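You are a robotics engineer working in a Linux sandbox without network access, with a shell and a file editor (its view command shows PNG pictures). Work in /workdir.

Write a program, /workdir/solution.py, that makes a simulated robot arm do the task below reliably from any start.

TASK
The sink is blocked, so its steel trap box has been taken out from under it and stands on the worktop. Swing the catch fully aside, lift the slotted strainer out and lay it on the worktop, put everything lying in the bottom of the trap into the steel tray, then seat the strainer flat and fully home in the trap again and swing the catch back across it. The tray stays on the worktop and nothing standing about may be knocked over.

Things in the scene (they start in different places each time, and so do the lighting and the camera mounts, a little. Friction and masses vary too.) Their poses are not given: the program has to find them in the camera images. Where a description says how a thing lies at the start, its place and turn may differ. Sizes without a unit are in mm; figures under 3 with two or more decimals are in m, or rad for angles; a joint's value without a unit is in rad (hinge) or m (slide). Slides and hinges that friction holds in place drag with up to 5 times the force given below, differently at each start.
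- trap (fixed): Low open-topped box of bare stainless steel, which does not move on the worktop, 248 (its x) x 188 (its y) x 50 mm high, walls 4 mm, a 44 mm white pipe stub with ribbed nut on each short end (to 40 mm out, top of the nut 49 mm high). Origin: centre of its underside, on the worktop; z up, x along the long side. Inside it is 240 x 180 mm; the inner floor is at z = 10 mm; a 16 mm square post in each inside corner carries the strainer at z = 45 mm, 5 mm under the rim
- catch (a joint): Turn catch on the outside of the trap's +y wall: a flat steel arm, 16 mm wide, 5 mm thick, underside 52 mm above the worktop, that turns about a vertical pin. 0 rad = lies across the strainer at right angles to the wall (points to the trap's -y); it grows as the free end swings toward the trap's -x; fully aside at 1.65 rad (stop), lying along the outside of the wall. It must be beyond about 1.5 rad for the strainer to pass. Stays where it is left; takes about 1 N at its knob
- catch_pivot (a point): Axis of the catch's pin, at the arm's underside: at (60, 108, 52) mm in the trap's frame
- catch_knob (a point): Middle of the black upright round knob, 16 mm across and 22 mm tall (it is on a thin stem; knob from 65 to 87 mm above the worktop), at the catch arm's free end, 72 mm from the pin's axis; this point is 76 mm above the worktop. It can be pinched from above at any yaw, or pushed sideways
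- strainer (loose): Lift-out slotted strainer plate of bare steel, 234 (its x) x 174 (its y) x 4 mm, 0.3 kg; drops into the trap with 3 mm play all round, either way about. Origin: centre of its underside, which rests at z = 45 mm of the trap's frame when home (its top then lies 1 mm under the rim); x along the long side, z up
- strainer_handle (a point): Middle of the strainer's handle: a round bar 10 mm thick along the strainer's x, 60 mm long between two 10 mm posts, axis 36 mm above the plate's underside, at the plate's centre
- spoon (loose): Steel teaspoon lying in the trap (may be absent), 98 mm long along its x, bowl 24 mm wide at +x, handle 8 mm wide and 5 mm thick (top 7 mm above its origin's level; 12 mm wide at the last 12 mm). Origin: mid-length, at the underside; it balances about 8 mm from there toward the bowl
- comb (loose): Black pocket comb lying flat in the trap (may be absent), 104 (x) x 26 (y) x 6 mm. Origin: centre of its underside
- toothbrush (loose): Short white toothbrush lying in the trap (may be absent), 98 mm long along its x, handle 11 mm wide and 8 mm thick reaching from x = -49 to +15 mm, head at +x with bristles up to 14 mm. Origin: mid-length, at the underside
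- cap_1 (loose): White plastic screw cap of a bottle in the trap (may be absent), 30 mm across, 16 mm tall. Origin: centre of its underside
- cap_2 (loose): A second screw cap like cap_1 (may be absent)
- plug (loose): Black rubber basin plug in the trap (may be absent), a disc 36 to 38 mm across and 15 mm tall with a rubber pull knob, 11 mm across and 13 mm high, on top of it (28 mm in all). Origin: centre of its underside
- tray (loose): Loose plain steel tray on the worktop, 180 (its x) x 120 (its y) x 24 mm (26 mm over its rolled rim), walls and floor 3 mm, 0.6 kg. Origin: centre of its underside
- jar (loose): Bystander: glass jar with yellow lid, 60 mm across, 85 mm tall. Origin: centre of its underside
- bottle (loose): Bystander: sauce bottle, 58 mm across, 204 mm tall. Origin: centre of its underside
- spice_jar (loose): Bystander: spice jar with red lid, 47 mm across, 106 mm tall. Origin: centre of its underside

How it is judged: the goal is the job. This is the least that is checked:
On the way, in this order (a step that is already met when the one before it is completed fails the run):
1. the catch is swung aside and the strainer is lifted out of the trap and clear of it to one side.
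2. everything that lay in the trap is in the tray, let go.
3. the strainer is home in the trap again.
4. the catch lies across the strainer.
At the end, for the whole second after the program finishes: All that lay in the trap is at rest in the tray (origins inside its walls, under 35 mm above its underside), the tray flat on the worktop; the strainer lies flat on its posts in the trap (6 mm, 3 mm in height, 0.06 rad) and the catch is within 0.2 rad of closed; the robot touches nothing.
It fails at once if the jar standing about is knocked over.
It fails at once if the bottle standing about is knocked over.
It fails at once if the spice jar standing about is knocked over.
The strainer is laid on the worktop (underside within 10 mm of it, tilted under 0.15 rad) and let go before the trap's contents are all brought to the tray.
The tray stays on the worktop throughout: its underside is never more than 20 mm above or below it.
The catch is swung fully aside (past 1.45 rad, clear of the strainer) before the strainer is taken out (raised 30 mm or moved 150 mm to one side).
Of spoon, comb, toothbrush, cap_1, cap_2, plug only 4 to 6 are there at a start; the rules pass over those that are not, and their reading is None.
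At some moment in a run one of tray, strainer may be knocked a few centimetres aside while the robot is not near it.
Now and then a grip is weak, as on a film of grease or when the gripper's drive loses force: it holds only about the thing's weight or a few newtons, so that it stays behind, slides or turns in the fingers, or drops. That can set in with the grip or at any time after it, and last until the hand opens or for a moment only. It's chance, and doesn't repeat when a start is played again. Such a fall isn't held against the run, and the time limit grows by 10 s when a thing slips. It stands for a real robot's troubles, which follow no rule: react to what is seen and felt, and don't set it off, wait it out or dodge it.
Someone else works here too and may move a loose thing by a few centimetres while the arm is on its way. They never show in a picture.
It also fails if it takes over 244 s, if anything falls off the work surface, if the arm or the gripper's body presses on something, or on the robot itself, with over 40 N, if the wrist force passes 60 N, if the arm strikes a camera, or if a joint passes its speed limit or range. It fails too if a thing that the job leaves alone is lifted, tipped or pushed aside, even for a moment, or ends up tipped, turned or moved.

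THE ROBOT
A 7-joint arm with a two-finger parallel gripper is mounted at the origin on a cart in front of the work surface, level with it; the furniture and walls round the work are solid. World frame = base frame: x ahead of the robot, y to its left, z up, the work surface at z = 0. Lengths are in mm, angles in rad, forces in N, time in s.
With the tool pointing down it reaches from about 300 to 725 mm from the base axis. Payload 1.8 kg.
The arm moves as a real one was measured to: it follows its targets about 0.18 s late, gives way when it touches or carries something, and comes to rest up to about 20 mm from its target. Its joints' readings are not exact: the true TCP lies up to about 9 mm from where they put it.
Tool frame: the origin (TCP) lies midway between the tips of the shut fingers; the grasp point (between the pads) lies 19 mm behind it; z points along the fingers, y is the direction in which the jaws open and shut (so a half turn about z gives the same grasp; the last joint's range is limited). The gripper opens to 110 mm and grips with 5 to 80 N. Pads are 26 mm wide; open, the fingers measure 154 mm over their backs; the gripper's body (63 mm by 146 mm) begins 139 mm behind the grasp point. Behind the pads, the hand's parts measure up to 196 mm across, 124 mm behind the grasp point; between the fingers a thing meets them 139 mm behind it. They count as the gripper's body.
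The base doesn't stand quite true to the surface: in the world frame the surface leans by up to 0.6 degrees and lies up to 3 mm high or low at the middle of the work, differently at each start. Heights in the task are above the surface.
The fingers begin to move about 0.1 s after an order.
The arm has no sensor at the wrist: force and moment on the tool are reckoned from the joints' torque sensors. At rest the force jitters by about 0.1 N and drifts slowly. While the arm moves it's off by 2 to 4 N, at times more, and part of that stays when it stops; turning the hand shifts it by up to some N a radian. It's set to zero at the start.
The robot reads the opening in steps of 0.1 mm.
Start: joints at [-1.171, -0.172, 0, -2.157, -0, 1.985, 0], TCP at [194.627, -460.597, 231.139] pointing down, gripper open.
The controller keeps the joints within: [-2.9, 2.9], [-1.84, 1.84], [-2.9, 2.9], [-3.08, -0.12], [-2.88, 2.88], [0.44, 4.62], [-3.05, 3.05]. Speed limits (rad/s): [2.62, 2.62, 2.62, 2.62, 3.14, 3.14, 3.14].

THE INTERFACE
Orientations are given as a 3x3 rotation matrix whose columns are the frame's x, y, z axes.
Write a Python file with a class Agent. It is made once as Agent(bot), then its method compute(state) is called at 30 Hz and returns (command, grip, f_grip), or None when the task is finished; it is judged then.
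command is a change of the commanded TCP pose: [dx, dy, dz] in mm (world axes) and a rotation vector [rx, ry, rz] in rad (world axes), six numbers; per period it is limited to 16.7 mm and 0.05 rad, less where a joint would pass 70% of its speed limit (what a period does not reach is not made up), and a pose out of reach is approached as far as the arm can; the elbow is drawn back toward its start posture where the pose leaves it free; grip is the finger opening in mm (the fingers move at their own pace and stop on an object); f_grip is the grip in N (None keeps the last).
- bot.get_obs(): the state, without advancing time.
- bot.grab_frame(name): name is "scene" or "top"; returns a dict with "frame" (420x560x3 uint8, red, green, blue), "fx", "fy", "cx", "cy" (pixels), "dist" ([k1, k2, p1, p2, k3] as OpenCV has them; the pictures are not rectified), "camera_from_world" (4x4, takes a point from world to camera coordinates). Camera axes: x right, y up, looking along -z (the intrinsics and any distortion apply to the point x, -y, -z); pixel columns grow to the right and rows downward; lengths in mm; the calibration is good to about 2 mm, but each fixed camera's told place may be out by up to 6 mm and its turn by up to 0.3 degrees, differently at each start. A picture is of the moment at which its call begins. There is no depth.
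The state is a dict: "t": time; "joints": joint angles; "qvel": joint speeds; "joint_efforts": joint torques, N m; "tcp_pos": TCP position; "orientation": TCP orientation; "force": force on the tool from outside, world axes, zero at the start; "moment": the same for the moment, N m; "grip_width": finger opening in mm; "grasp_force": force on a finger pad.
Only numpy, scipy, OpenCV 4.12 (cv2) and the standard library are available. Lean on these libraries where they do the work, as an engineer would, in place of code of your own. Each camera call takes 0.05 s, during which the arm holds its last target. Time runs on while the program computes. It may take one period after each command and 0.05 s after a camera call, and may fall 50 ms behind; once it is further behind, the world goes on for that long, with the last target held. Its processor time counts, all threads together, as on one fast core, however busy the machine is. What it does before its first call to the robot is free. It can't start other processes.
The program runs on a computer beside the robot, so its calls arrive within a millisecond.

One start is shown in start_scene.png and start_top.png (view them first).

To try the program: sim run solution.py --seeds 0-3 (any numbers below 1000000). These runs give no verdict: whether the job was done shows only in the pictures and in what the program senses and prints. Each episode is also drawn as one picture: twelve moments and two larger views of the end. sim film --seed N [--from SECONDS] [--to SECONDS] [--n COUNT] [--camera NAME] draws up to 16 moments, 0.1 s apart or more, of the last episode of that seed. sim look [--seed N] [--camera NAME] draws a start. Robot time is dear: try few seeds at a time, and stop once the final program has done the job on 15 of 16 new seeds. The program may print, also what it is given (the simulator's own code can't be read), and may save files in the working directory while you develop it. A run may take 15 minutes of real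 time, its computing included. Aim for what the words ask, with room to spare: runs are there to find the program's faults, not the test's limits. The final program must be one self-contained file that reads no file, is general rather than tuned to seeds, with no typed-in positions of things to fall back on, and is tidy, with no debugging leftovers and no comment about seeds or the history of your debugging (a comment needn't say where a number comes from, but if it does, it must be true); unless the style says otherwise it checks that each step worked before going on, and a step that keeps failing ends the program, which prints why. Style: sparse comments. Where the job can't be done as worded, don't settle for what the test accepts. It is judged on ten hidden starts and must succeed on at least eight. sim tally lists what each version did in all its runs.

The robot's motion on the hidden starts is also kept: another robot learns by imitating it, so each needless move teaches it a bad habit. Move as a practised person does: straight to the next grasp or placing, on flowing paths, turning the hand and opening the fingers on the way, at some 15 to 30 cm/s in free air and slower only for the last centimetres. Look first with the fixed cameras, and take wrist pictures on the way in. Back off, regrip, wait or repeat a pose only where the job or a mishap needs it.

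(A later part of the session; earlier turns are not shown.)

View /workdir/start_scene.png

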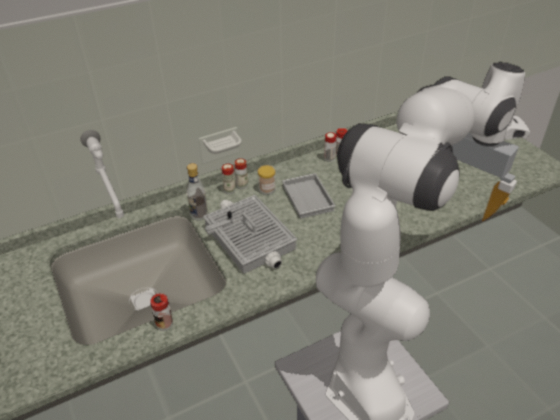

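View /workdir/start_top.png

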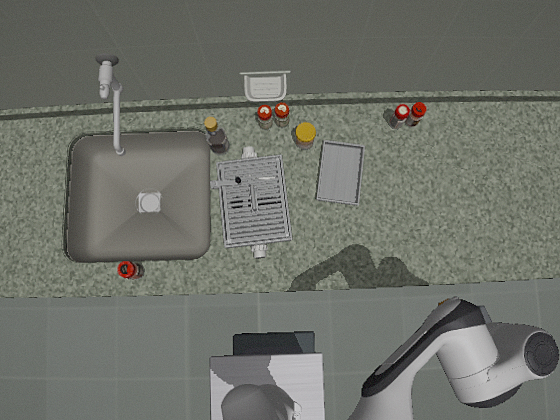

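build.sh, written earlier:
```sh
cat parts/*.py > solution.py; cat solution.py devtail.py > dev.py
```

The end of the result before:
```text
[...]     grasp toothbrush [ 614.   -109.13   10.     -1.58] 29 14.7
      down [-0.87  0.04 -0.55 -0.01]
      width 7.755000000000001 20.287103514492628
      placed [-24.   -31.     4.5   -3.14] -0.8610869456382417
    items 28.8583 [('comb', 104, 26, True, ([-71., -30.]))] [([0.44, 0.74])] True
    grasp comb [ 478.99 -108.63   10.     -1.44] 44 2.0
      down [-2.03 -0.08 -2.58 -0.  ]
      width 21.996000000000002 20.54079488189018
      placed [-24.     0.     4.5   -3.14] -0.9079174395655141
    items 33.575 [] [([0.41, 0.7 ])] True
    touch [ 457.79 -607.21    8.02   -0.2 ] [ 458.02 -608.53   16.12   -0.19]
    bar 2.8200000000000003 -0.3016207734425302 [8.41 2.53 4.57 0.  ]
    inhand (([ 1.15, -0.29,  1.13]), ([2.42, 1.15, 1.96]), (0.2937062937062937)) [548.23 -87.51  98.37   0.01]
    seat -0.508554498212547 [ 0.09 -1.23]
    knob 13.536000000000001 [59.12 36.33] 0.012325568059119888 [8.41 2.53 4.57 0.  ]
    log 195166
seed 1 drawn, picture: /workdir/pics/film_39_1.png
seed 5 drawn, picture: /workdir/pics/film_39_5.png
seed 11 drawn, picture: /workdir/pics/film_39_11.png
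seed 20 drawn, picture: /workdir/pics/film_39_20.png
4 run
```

```bash
cd /workdir; cat build.sh ed.py devtail.py; wc -l parts/*; cat parts/a_geometry.py parts/b_vision.py
```

```bash
cd /workdir; cat parts/b_witems.py parts/c_scene.py
```

```bash
cd /workdir; cat parts/cc_plans.py parts/d_arm.py
```

```bash
cd /workdir; cat parts/e_agent.py
```

```text
cat parts/*.py > solution.py; cat solution.py devtail.py > dev.py
def sub(f,a,b):
    f={'a':'parts/a_geometry.py','b':'parts/b_vision.py','c':'parts/c_scene.py','d':'parts/d_arm.py','e':'parts/e_agent.py','i':'parts/b_witems.py'}.get(f,f)
    s=open(f).read(); assert s.count(a)==1,(s.count(a),a); open(f,'w').write(s.replace(a,b))


import pickle as _p, os as _o, time as _t, traceback as _tb
np.set_printoptions(precision=2, suppress=True, linewidth=200)
class _Bot:
    def __init__(s, bot): s.bot=bot; s.pics=[]
    def get_obs(s): return s.bot.get_obs()
    def grab_frame(s, n):
        o=s.bot.get_obs(); d=s.bot.grab_frame(n); s.pics.append((n,d,o)); return d
_A=Agent
class Agent(_A):
    def __init__(s, bot):
        s._log=[]; _A.__init__(s,_Bot(bot))
    def compute(s, st):
        t=_t.process_time()
        try: r=_A.compute(s,st)
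        except Exception:
            print(_tb.format_exc()); r=None
        a=s.arm
        s._log.append(dict(a.state,ref=a.planned([a.t])[0],bias=a.bias.copy(),offset=a.offset.copy(),op=s.opening,cpu=_t.process_time()-t,where=_where(s.job)))
        if r is None:
            _o.makedirs('logs',exist_ok=True)
            key='%d'%(abs(s.bot.pics[0][1]['camera_from_world'][:3,3].sum())*100)
            _p.dump((s._log,s.bot.pics),open('logs/%s.pkl'%key,'wb')); print('log',key)
        return r
def _where(g):
    o=[]
    while g is not None and g.gi_frame is not None:
        o.append(g.gi_code.co_name); g=g.gi_yieldfrom
    return '/'.join(o[1:])
  149 parts/a_geometry.py
  238 parts/b_vision.py
  117 parts/b_witems.py
  252 parts/c_scene.py
   76 parts/cc_plans.py
  159 parts/d_arm.py
  541 parts/e_agent.py
 1532 total
"""Empties the sink trap into the tray and closes it up again.

Poses are [x, y, yaw] (things) or [x, y, z, yaw] (the hand, pointing down), in mm and rad, in the
world as the top camera sees it, with the worktop at z = 0. The arm's readings are tied to that
frame by seeing the fingers in the scene camera and by touching the strainer.
"""
from dataclasses import dataclass, replace

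import cv2
import numpy as np
from scipy.optimize import least_squares
from scipy.spatial.transform import Rotation
from scipy.special import ndtr

cv2.setNumThreads(1)

TRAP, TRAP_INSIDE, RIM, FLOOR = (248, 188), (240, 180), 50, 10
POSTS = np.array([[sx * 112, sy * 82] for sx in (-1, 1) for sy in (-1, 1)])
PLATE, PLATE_THICK, SEAT, BAR = (234, 174), 4, 45, 10
TRAY, TRAY_RIM, TRAY_FLOOR = (180, 120), 26, 3
PIVOT, CATCH_ARM, CATCH_ASIDE = np.array([60, 108]), 72, 1.63
KNOB, KNOB_MIDDLE, KNOB_TOP = 16, 76, 87
ITEM_SIZE = {"spoon": (98, 9), "comb": (104, 26), "toothbrush": (98, 11), "cap": (30, 30), "plug": (37, 37)}
ITEM_HEIGHT = {"spoon": 7, "comb": 6, "toothbrush": 14, "cap": 16, "plug": 28, "obstacle": 28}
ITEM_SEEN_AT = {"spoon": 4, "comb": 3, "toothbrush": 6, "cap": 11, "plug": 9}
PAD = 26
LIP = 2.5  # overhang of the rolled rims, as it shows in the pictures


class Mishap(Exception):
    """A step went wrong and may be tried again."""


class Failure(Exception):
    """The job cannot go on."""


def turn(yaw):
    c, s = np.cos(yaw), np.sin(yaw)
    return np.array([[c, -s], [s, c]])


def to_world(pose, points):
    return np.asarray(points) @ turn(pose[-1]).T + pose[:2]


def to_local(pose, points):
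    return (np.asarray(points) - pose[:2]) @ turn(pose[-1])


def at_height(points, z):
    points = np.asarray(points, float)
    return np.concatenate([points, np.broadcast_to(z, points.shape[:-1])[..., None]], -1)


def nearest_turn(yaw, to):
    """The angle equal to yaw, but for half turns, that is closest to `to`."""
    return to + (yaw - to + np.pi / 2) % np.pi - np.pi / 2


def pointing_down(yaw):
    c, s = np.cos(yaw), np.sin(yaw)
    return np.array([[c, s, 0], [s, -c, 0], [0, 0, -1]])


def rectangle(pose, size):
    return to_world(pose, np.array([[1, 1], [-1, 1], [-1, -1], [1, -1]]) * size / 2)


def box(pose, size, bottom, top, lip=0):
    return np.vstack([at_height(rectangle(pose, size), bottom),
                      at_height(rectangle(pose, np.add(size, 2 * lip)), top)])


def rectangle_gap(points, size):
    """Signed distance from points, given in a rectangle's own frame, to that rectangle."""
    d = np.abs(points) - np.asarray(size) / 2
    return np.linalg.norm(np.maximum(d, 0), axis=-1) + np.minimum(d.max(-1), 0)


def knob_place(trap, angle):
    angle = np.asarray(angle)
    return to_world(trap, PIVOT - CATCH_ARM * np.stack([np.sin(angle), np.cos(angle)], -1))


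def finger_thickness(height):
    return np.interp(height, [0, 40, 90], [1.1, 21.7, 39])


def walls(pose, size, top):
    """A box's walls as a row of upright cylinders [x, y, radius, top]."""
    corners = rectangle(pose, np.subtract(size, 2))
    points = np.vstack([np.linspace(a, b, int(np.linalg.norm(b - a) / 12), endpoint=False)
                        for a, b in zip(corners, np.roll(corners, 1, 0))])
    return np.column_stack([points, np.tile([3, top], (len(points), 1))])


def clearance(poses, opening, cylinders, load=None):
    """The gap between the hand, with its load, and each cylinder; one row per hand pose."""
    levels = [0, 8, 16, 24, 32, 42, 55, 75, 95]
    parts = [((PAD, opening + 2 * finger_thickness(top)), bottom) for bottom, top in zip(levels, levels[1:])]
    parts += [((44, opening + 86), 95), ((63, 146), 158)]
    if load is not None:
        parts.append((load, -4))
    poses = np.reshape(poses, (-1, 1, 4))
    dx, dy = np.moveaxis(cylinders[:, :2] - poses[..., :2], -1, 0)
    c, s = np.cos(poses[..., 3]), np.sin(poses[..., 3])
    x, y, above = np.abs(c * dx + s * dy), np.abs(c * dy - s * dx), poses[..., 2] - cylinders[:, 3]
    gap = np.full(x.shape, np.inf)
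    for (length, width), bottom in parts:
        u, v = x - length / 2, y - width / 2
        beside = np.sqrt(np.maximum(u, 0) ** 2 + np.maximum(v, 0) ** 2) + np.minimum(np.maximum(u, v), 0)
        gap = np.minimum(gap, np.maximum(beside - cylinders[:, 2], above + bottom))
    return gap


def reachable_yaw(yaw, now, place):
    """The hand's yaw, but for half turns, that needs least turning and suits the last joint's range."""
    middle = np.arctan2(place[1], place[0])
    return nearest_turn(yaw, np.clip(now, middle - 1.05, middle + 1.05))


def link_frames(joints):
    links = [(0, 333, 0), (0, 0, -1), (0, 316, 1), (82.5, 0, 1), (-82.5, 384, -1), (0, 0, 1), (88, 0, 1)]
    frames = [np.eye(4)]
    for (a, d, twist), q in zip(links, joints):
        c, s, flat = np.cos(q), np.sin(q), 1 - abs(twist)
        frames.append(frames[-1] @ [[c, -s, 0, a], [s * flat, c * flat, -twist, -d * twist],
                                    [s * twist, c * twist, flat, d * flat], [0, 0, 0, 1]])
    return np.array(frames[1:])


def jacobian(frames, point):
    axes = frames[:, :3, 2]
    return np.hstack([np.cross(axes, point - frames[:, :3, 3]), axes]).T


ARM_BALLS = {
    0: [(0, 0, -100, 110), (0, 0, 0, 135)],
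    2: [(0, 0, -160, 80), (0, 0, -80, 80), (40, 0, -20, 90)],
    3: [(0, 0, -55, 75), (0, 0, 0, 80), (0, 0, 55, 75), (-55, 55, 20, 80)],
    4: [(0, 0, -270, 72), (0, 10, -220, 72), (0, 45, -170, 62), (0, 70, -120, 55), (0, 75, -60, 60),
        (0, 70, 0, 65), (0, 0, 0, 68)],
    6: [(0, 0, -55, 60), (0, 0, 0, 60), (0, 0, 60, 60), (45, 45, 85, 50), (45, -45, 85, 50)],
}
HAND_BALLS = {6: [(0, 48, 150, 55), (0, -48, 150, 55), (0, 48, 200, 50), (0, -48, 200, 50),
                  (0, 30, 260, 40), (0, -30, 260, 40), (0, 0, 315, 42)]}


class Grid:
    """A raster on a level plane; columns run along the pose's x and rows along its y."""

    def __init__(self, pose, size, cell):
        self.cell = cell
        self.shape = int(size[1] / cell) + 1, int(size[0] / cell) + 1
        self.axes = turn(pose[-1]) * cell
        self.origin = pose[:2] - self.axes @ (np.array(self.shape[::-1]) - 1) / 2

    def world(self, cells):
        return np.asarray(cells) @ self.axes.T + self.origin

    def cells(self, points):
        return (np.asarray(points) - self.origin) @ self.axes / self.cell ** 2

    def points(self):
        return self.world(np.dstack(np.indices(self.shape)[::-1]))

    def warp(self, source):
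        """The affine map from this grid's cells to those of another."""
        return np.column_stack([source.axes.T @ self.axes / source.cell ** 2, source.cells(self.origin)])

    def polygon(self, points):
        mask = np.zeros(self.shape, np.uint8)
        hull = cv2.convexHull(np.round(self.cells(points) * 16).astype(np.int32))
        return cv2.fillConvexPoly(mask, hull, 1, shift=4) > 0


WORKTOP = Grid(np.array([520, 0, 0]), (720, 1560), 4)


class View:
    """One picture, its camera, and the arm's state when it was taken."""

    def __init__(self, shot, state):
        self.state = state
        self.image = shot["frame"].astype(np.float32)
        self.matrix = np.array([[shot["fx"], 0, shot["cx"]], [0, shot["fy"], shot["cy"]], [0, 0, 1]])
        self.dist = np.asarray(shot["dist"], float)
        pose = np.diag([1, -1, -1]) @ np.asarray(shot["camera_from_world"])[:3]
        self.rotation, self.eye = pose[:, :3], -pose[:, :3].T @ pose[:, 3]
        # Blue over green tells steel from the worktop, in light and in shadow alike.
        smooth = cv2.GaussianBlur(self.image, (3, 3), 0.6) + 3
        self.blueness = cv2.log(smooth[..., 2] / smooth[..., 1])
        self.grey = cv2.cvtColor(self.image, cv2.COLOR_RGB2GRAY)
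        self.behind_arm = self.silhouette(ARM_BALLS)
        self.hidden = self.behind_arm | self.silhouette(HAND_BALLS)

    def silhouette(self, balls):
        """Where the robot is in the picture, given balls [x, y, z, radius] that cover its links."""
        frames = link_frames(self.state["joints"])
        balls = np.array([(*(frames[i] @ [x, y, z, 1])[:3], r) for i in balls for x, y, z, r in balls[i]])
        radii = balls[:, 3] * self.matrix[0, 0] / ((balls[:, :3] - self.eye) @ self.rotation[2])
        mask = np.zeros(self.grey.shape, np.uint8)
        for pixel, radius in zip(self.project(balls[:, :3]), radii):
            cv2.circle(mask, np.round(pixel).astype(int).tolist(), int(radius + 1.5), 1, -1)
        return mask

    def across(self, point):
        """Two unit vectors at right angles to the line of sight."""
        return np.linalg.svd((point - self.eye)[None])[2][1:]

    def project(self, points):
        seen = (np.reshape(points, (-1, 3)) - self.eye) @ self.rotation.T
        return cv2.projectPoints(seen, np.zeros(3), np.zeros(3), self.matrix, self.dist)[0][:, 0]

    def locate(self, pixel, z):
        ray = cv2.undistortPoints(np.array([[pixel]], float), self.matrix, self.dist)[0, 0]
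        return self.cast(self.eye + np.append(ray, 1) @ self.rotation, z)

    def cast(self, points, z):
        """Where the lines of sight through the points meet the level z."""
        rays = points - self.eye
        return self.eye[:2] + rays[..., :2] * (z - self.eye[2]) / rays[..., 2:]

    def rectify(self, image, grid, z, outside=0, how=cv2.INTER_LINEAR):
        plane = np.vstack([np.column_stack([grid.axes, grid.origin]), [0, 0, z]])
        plane[:, 2] -= self.eye
        maps = cv2.initUndistortRectifyMap(self.matrix, self.dist, np.linalg.inv(self.rotation @ plane),
                                           np.eye(3), grid.shape[::-1], cv2.CV_32FC1)
        return cv2.remap(image, *maps, how, borderValue=outside)


def sample(image, pixels):
    return cv2.remap(image, pixels.astype(np.float32), None, cv2.INTER_LINEAR, borderMode=cv2.BORDER_REPLICATE)


def distance(mask):
    return cv2.distanceTransform(mask.astype(np.uint8), cv2.DIST_L2, 5)


def fit_outline(view, feature, solids, guess, spread, contrast, reaches, hidden=None):
    """Fits the outlines of convex solids(parameters) to the places where `feature` drops.

    Returns the parameters, their standard errors and the share of the outline that was found.
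    """
    value = guess = np.array(guess, float)
    spread = np.array(spread, float)
    for reach in reaches:
        corners = solids(value)
        count = corners.shape[1]
        pixels = view.project(corners)
        mix, normals = [], []
        for first in range(0, len(pixels), count):
            hull = cv2.convexHull(pixels[first:first + count].astype(np.float32), returnPoints=False)[:, 0] + first
            for a, b in zip(hull, np.roll(hull, -1)):
                edge = pixels[b] - pixels[a]
                length = np.hypot(*edge)
                along = np.arange(1.5, length - 1.5, 1.5) / length
                weights = np.zeros((len(along), len(pixels)))
                weights[:, a], weights[:, b] = 1 - along, along
                mix.append(weights)
                normals.append(np.tile([edge[1] / length, -edge[0] / length], (len(along), 1)))
        mix, normals = np.vstack(mix), np.vstack(normals)
        points = view.project(mix @ corners.reshape(-1, 3))
        steps = np.arange(-reach - 1.5, reach + 1.6, 0.25)
        lines = points[:, None] + steps[:, None] * normals[:, None]
        profile = sample(feature, lines)
        drop = cv2.GaussianBlur(profile[:, :-12] - profile[:, 12:], (13, 1), 2.5)
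        best = drop.argmax(1)
        found = (drop.max(1) > contrast) & (best > 0) & (best < drop.shape[1] - 1)
        if hidden is not None:
            found &= ~sample(hidden, lines).any(1)
        miss = steps[6:-6][best[found]]
        slopes = np.column_stack([
            ((mix @ (view.project(solids(value + d)) - pixels)) * normals).sum(1)[found] * 100
            for d in np.diag(spread) / 100])
        start = (value - guess) / spread
        weight = np.ones(len(miss))
        for _ in range(6):
            information = slopes.T @ (slopes * weight[:, None]) + np.eye(len(value))
            step = np.linalg.solve(information, slopes.T @ (weight * miss) - start)
            weight = 1 / (1 + ((slopes @ step - miss) / (0.2 * reach + 0.4)) ** 2) ** 2
        value = value + step * spread
    return value, spread * np.sqrt(np.diag(np.linalg.inv(information))), (weight > 0.3).sum() / len(points)


def best_rectangle(evidence, size, near=None, reach=120):
    """The pose of the rectangle on WORKTOP that holds most evidence, and the mean it holds."""
    window = round(size[0] / WORKTOP.cell), round(size[1] / WORKTOP.cell)
    if near is None:
        centre, span, yaws = WORKTOP.world(np.array(WORKTOP.shape[::-1]) / 2), 1400, np.arange(0, np.pi, 0.1)
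    else:
        centre, span, yaws = near[:2], size[0] + 2 * reach, near[2] + np.arange(-reach, reach + 1, 10) * 0.006
    best = -np.inf, None, 0
    for yaw in yaws:
        grid = Grid(np.append(centre, yaw), (span, span), WORKTOP.cell)
        turned = cv2.warpAffine(evidence, grid.warp(WORKTOP), grid.shape, flags=cv2.WARP_INVERSE_MAP)
        held = cv2.blur(turned, window)
        if near is None:
            score = held - 0.5 * cv2.blur(turned, (window[0] + 10, window[1] + 10))
        else:
            away = np.hypot(*np.ogrid[-span / 2:span / 2:1j * len(held), -span / 2:span / 2:1j * len(held)])
            score = np.where(away < reach, held - 4e-4 * away - 0.03 * abs(yaw - near[2]), -9)
        _, top, _, cell = cv2.minMaxLoc(score)
        if top > best[0]:
            middle = cell - (1 - np.array(window) % 2) / 2
            best = top, np.append(grid.world(middle), yaw), held[cell[::-1]]
    return best[1:]


def find_knob(view, trap):
    """The catch angle at which the black knob shows, or None."""
    angles = np.arange(-0.3, 1.95, 0.01)
    places = view.project(at_height(knob_place(trap, angles), KNOB_MIDDLE))[None]
    brightest = cv2.GaussianBlur(view.image.max(-1), (0, 0), 1.2)
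    spot = sample(brightest, places)[0]
    usual = np.percentile(spot, 70)
    dark = (spot < 0.7 * spot.min() + 0.3 * usual) & (np.abs(angles - angles[spot.argmin()]) < 0.25)
    return angles[dark].mean() if spot.min() < 0.7 * usual else None


def find_bystanders(view):
    """Upright cylinders [x, y, radius, top], from the coloured lids."""
    hue, saturation, value = cv2.split(cv2.cvtColor(cv2.GaussianBlur(view.image, (3, 3), 0), cv2.COLOR_RGB2HSV))
    vivid = (value > 50) & (view.hidden == 0)
    yellow = vivid & (saturation > 0.42) & (hue > 28) & (hue < 75)
    red = vivid & (saturation > 0.55) & ((hue < 24) | (hue > 340))
    cylinders = []
    for mask in (yellow, red):
        for contour in cv2.findContours(mask.astype(np.uint8), cv2.RETR_EXTERNAL, cv2.CHAIN_APPROX_NONE)[0]:
            hull = cv2.convexHull(contour)
            if cv2.contourArea(hull) < 50:
                continue
            pixel, sides, _ = cv2.minAreaRect(hull)
            width = (min(sides) + 1) * (view.eye[2] - 85) / view.matrix[0, 0]
            if mask is red:
                cylinders.append([*view.locate(pixel, 98), 25, 106])
            elif width > 50:
                cylinders.append([*view.locate(pixel, 80), 31, 85])
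            else:
                place = view.locate(pixel, 192)
                cylinders += [[*place, 30, 150], [*place, 19, 204]]
    return np.reshape(cylinders, (-1, 4))


def outside(corners, pixels):
    """Signed distance of pixels from the convex hull of the corners."""
    hull = cv2.convexHull(corners.astype(np.float32))[:, 0]
    normals = (np.roll(hull, -1, 0) - hull)[:, ::-1] * [1, -1]
    normals /= np.linalg.norm(normals, axis=1, keepdims=True)
    return (pixels @ normals.T - (hull * normals).sum(1)).max(1)


def finger_shift(view, empty):
    """How far, across the line of sight, the open fingers appear from where the joints put them.

    `empty` is an earlier view of the same place. Returns two directions and the shifts, or None.
    """
    state = view.state
    across = view.across(state["tcp_pos"])
    orange, behind = (v.image @ np.float32([1, -0.5, -0.5]) for v in (view, empty))
    behind[empty.hidden > 0] = 0

    def fingers(heights, shift, breadth=PAD - 0.4):
        corners = np.array([[[a * breadth / 2, side * (state["grip_width"] / 2 + back), -h] for h in heights
                             for a in (-1, 1) for back in (1.1, finger_thickness(h) + 0.01)] for side in (-1, 1)])
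        return corners @ state["orientation"].T + state["tcp_pos"] + shift @ across

    shift = fit_outline(view, orange, lambda s: fingers((0, 80), s), [0, 0], [12, 12], 14, (7, 4), view.behind_arm)[0]
    pixels = np.mgrid[-32:33, -36:14].reshape(2, -1).T + view.project(fingers([0], shift)).mean(0).round()
    tips, roots = (np.min([outside(view.project(f), pixels) for f in solid], axis=0)
                   for solid in (fingers((0, 55), shift), fingers((90, 150), shift, 40)))
    pixels = pixels[(tips < 3.5) & (roots > 2)]
    pixels = pixels[sample(view.behind_arm, pixels[None])[0] == 0]
    if len(pixels) < 200:
        return None
    seen, behind = sample(orange, pixels[None])[0], sample(behind, pixels[None])[0]

    def misfit(shift):
        cover = np.minimum(sum(ndtr(-outside(view.project(f), pixels) / 1.05) for f in fingers((0, 40, 90), shift)), 1)
        layers = np.column_stack([cover, 1 - cover, (1 - cover) * behind])
        return layers @ np.linalg.lstsq(layers, seen, rcond=None)[0] - seen

    fit = least_squares(lambda s: misfit(s - 100), shift + 100, loss="soft_l1", f_scale=4, diff_step=1e-3, xtol=3e-4)
    return (across, fit.x - 100) if fit.fun.std() < 0.45 * seen.std() else None
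```

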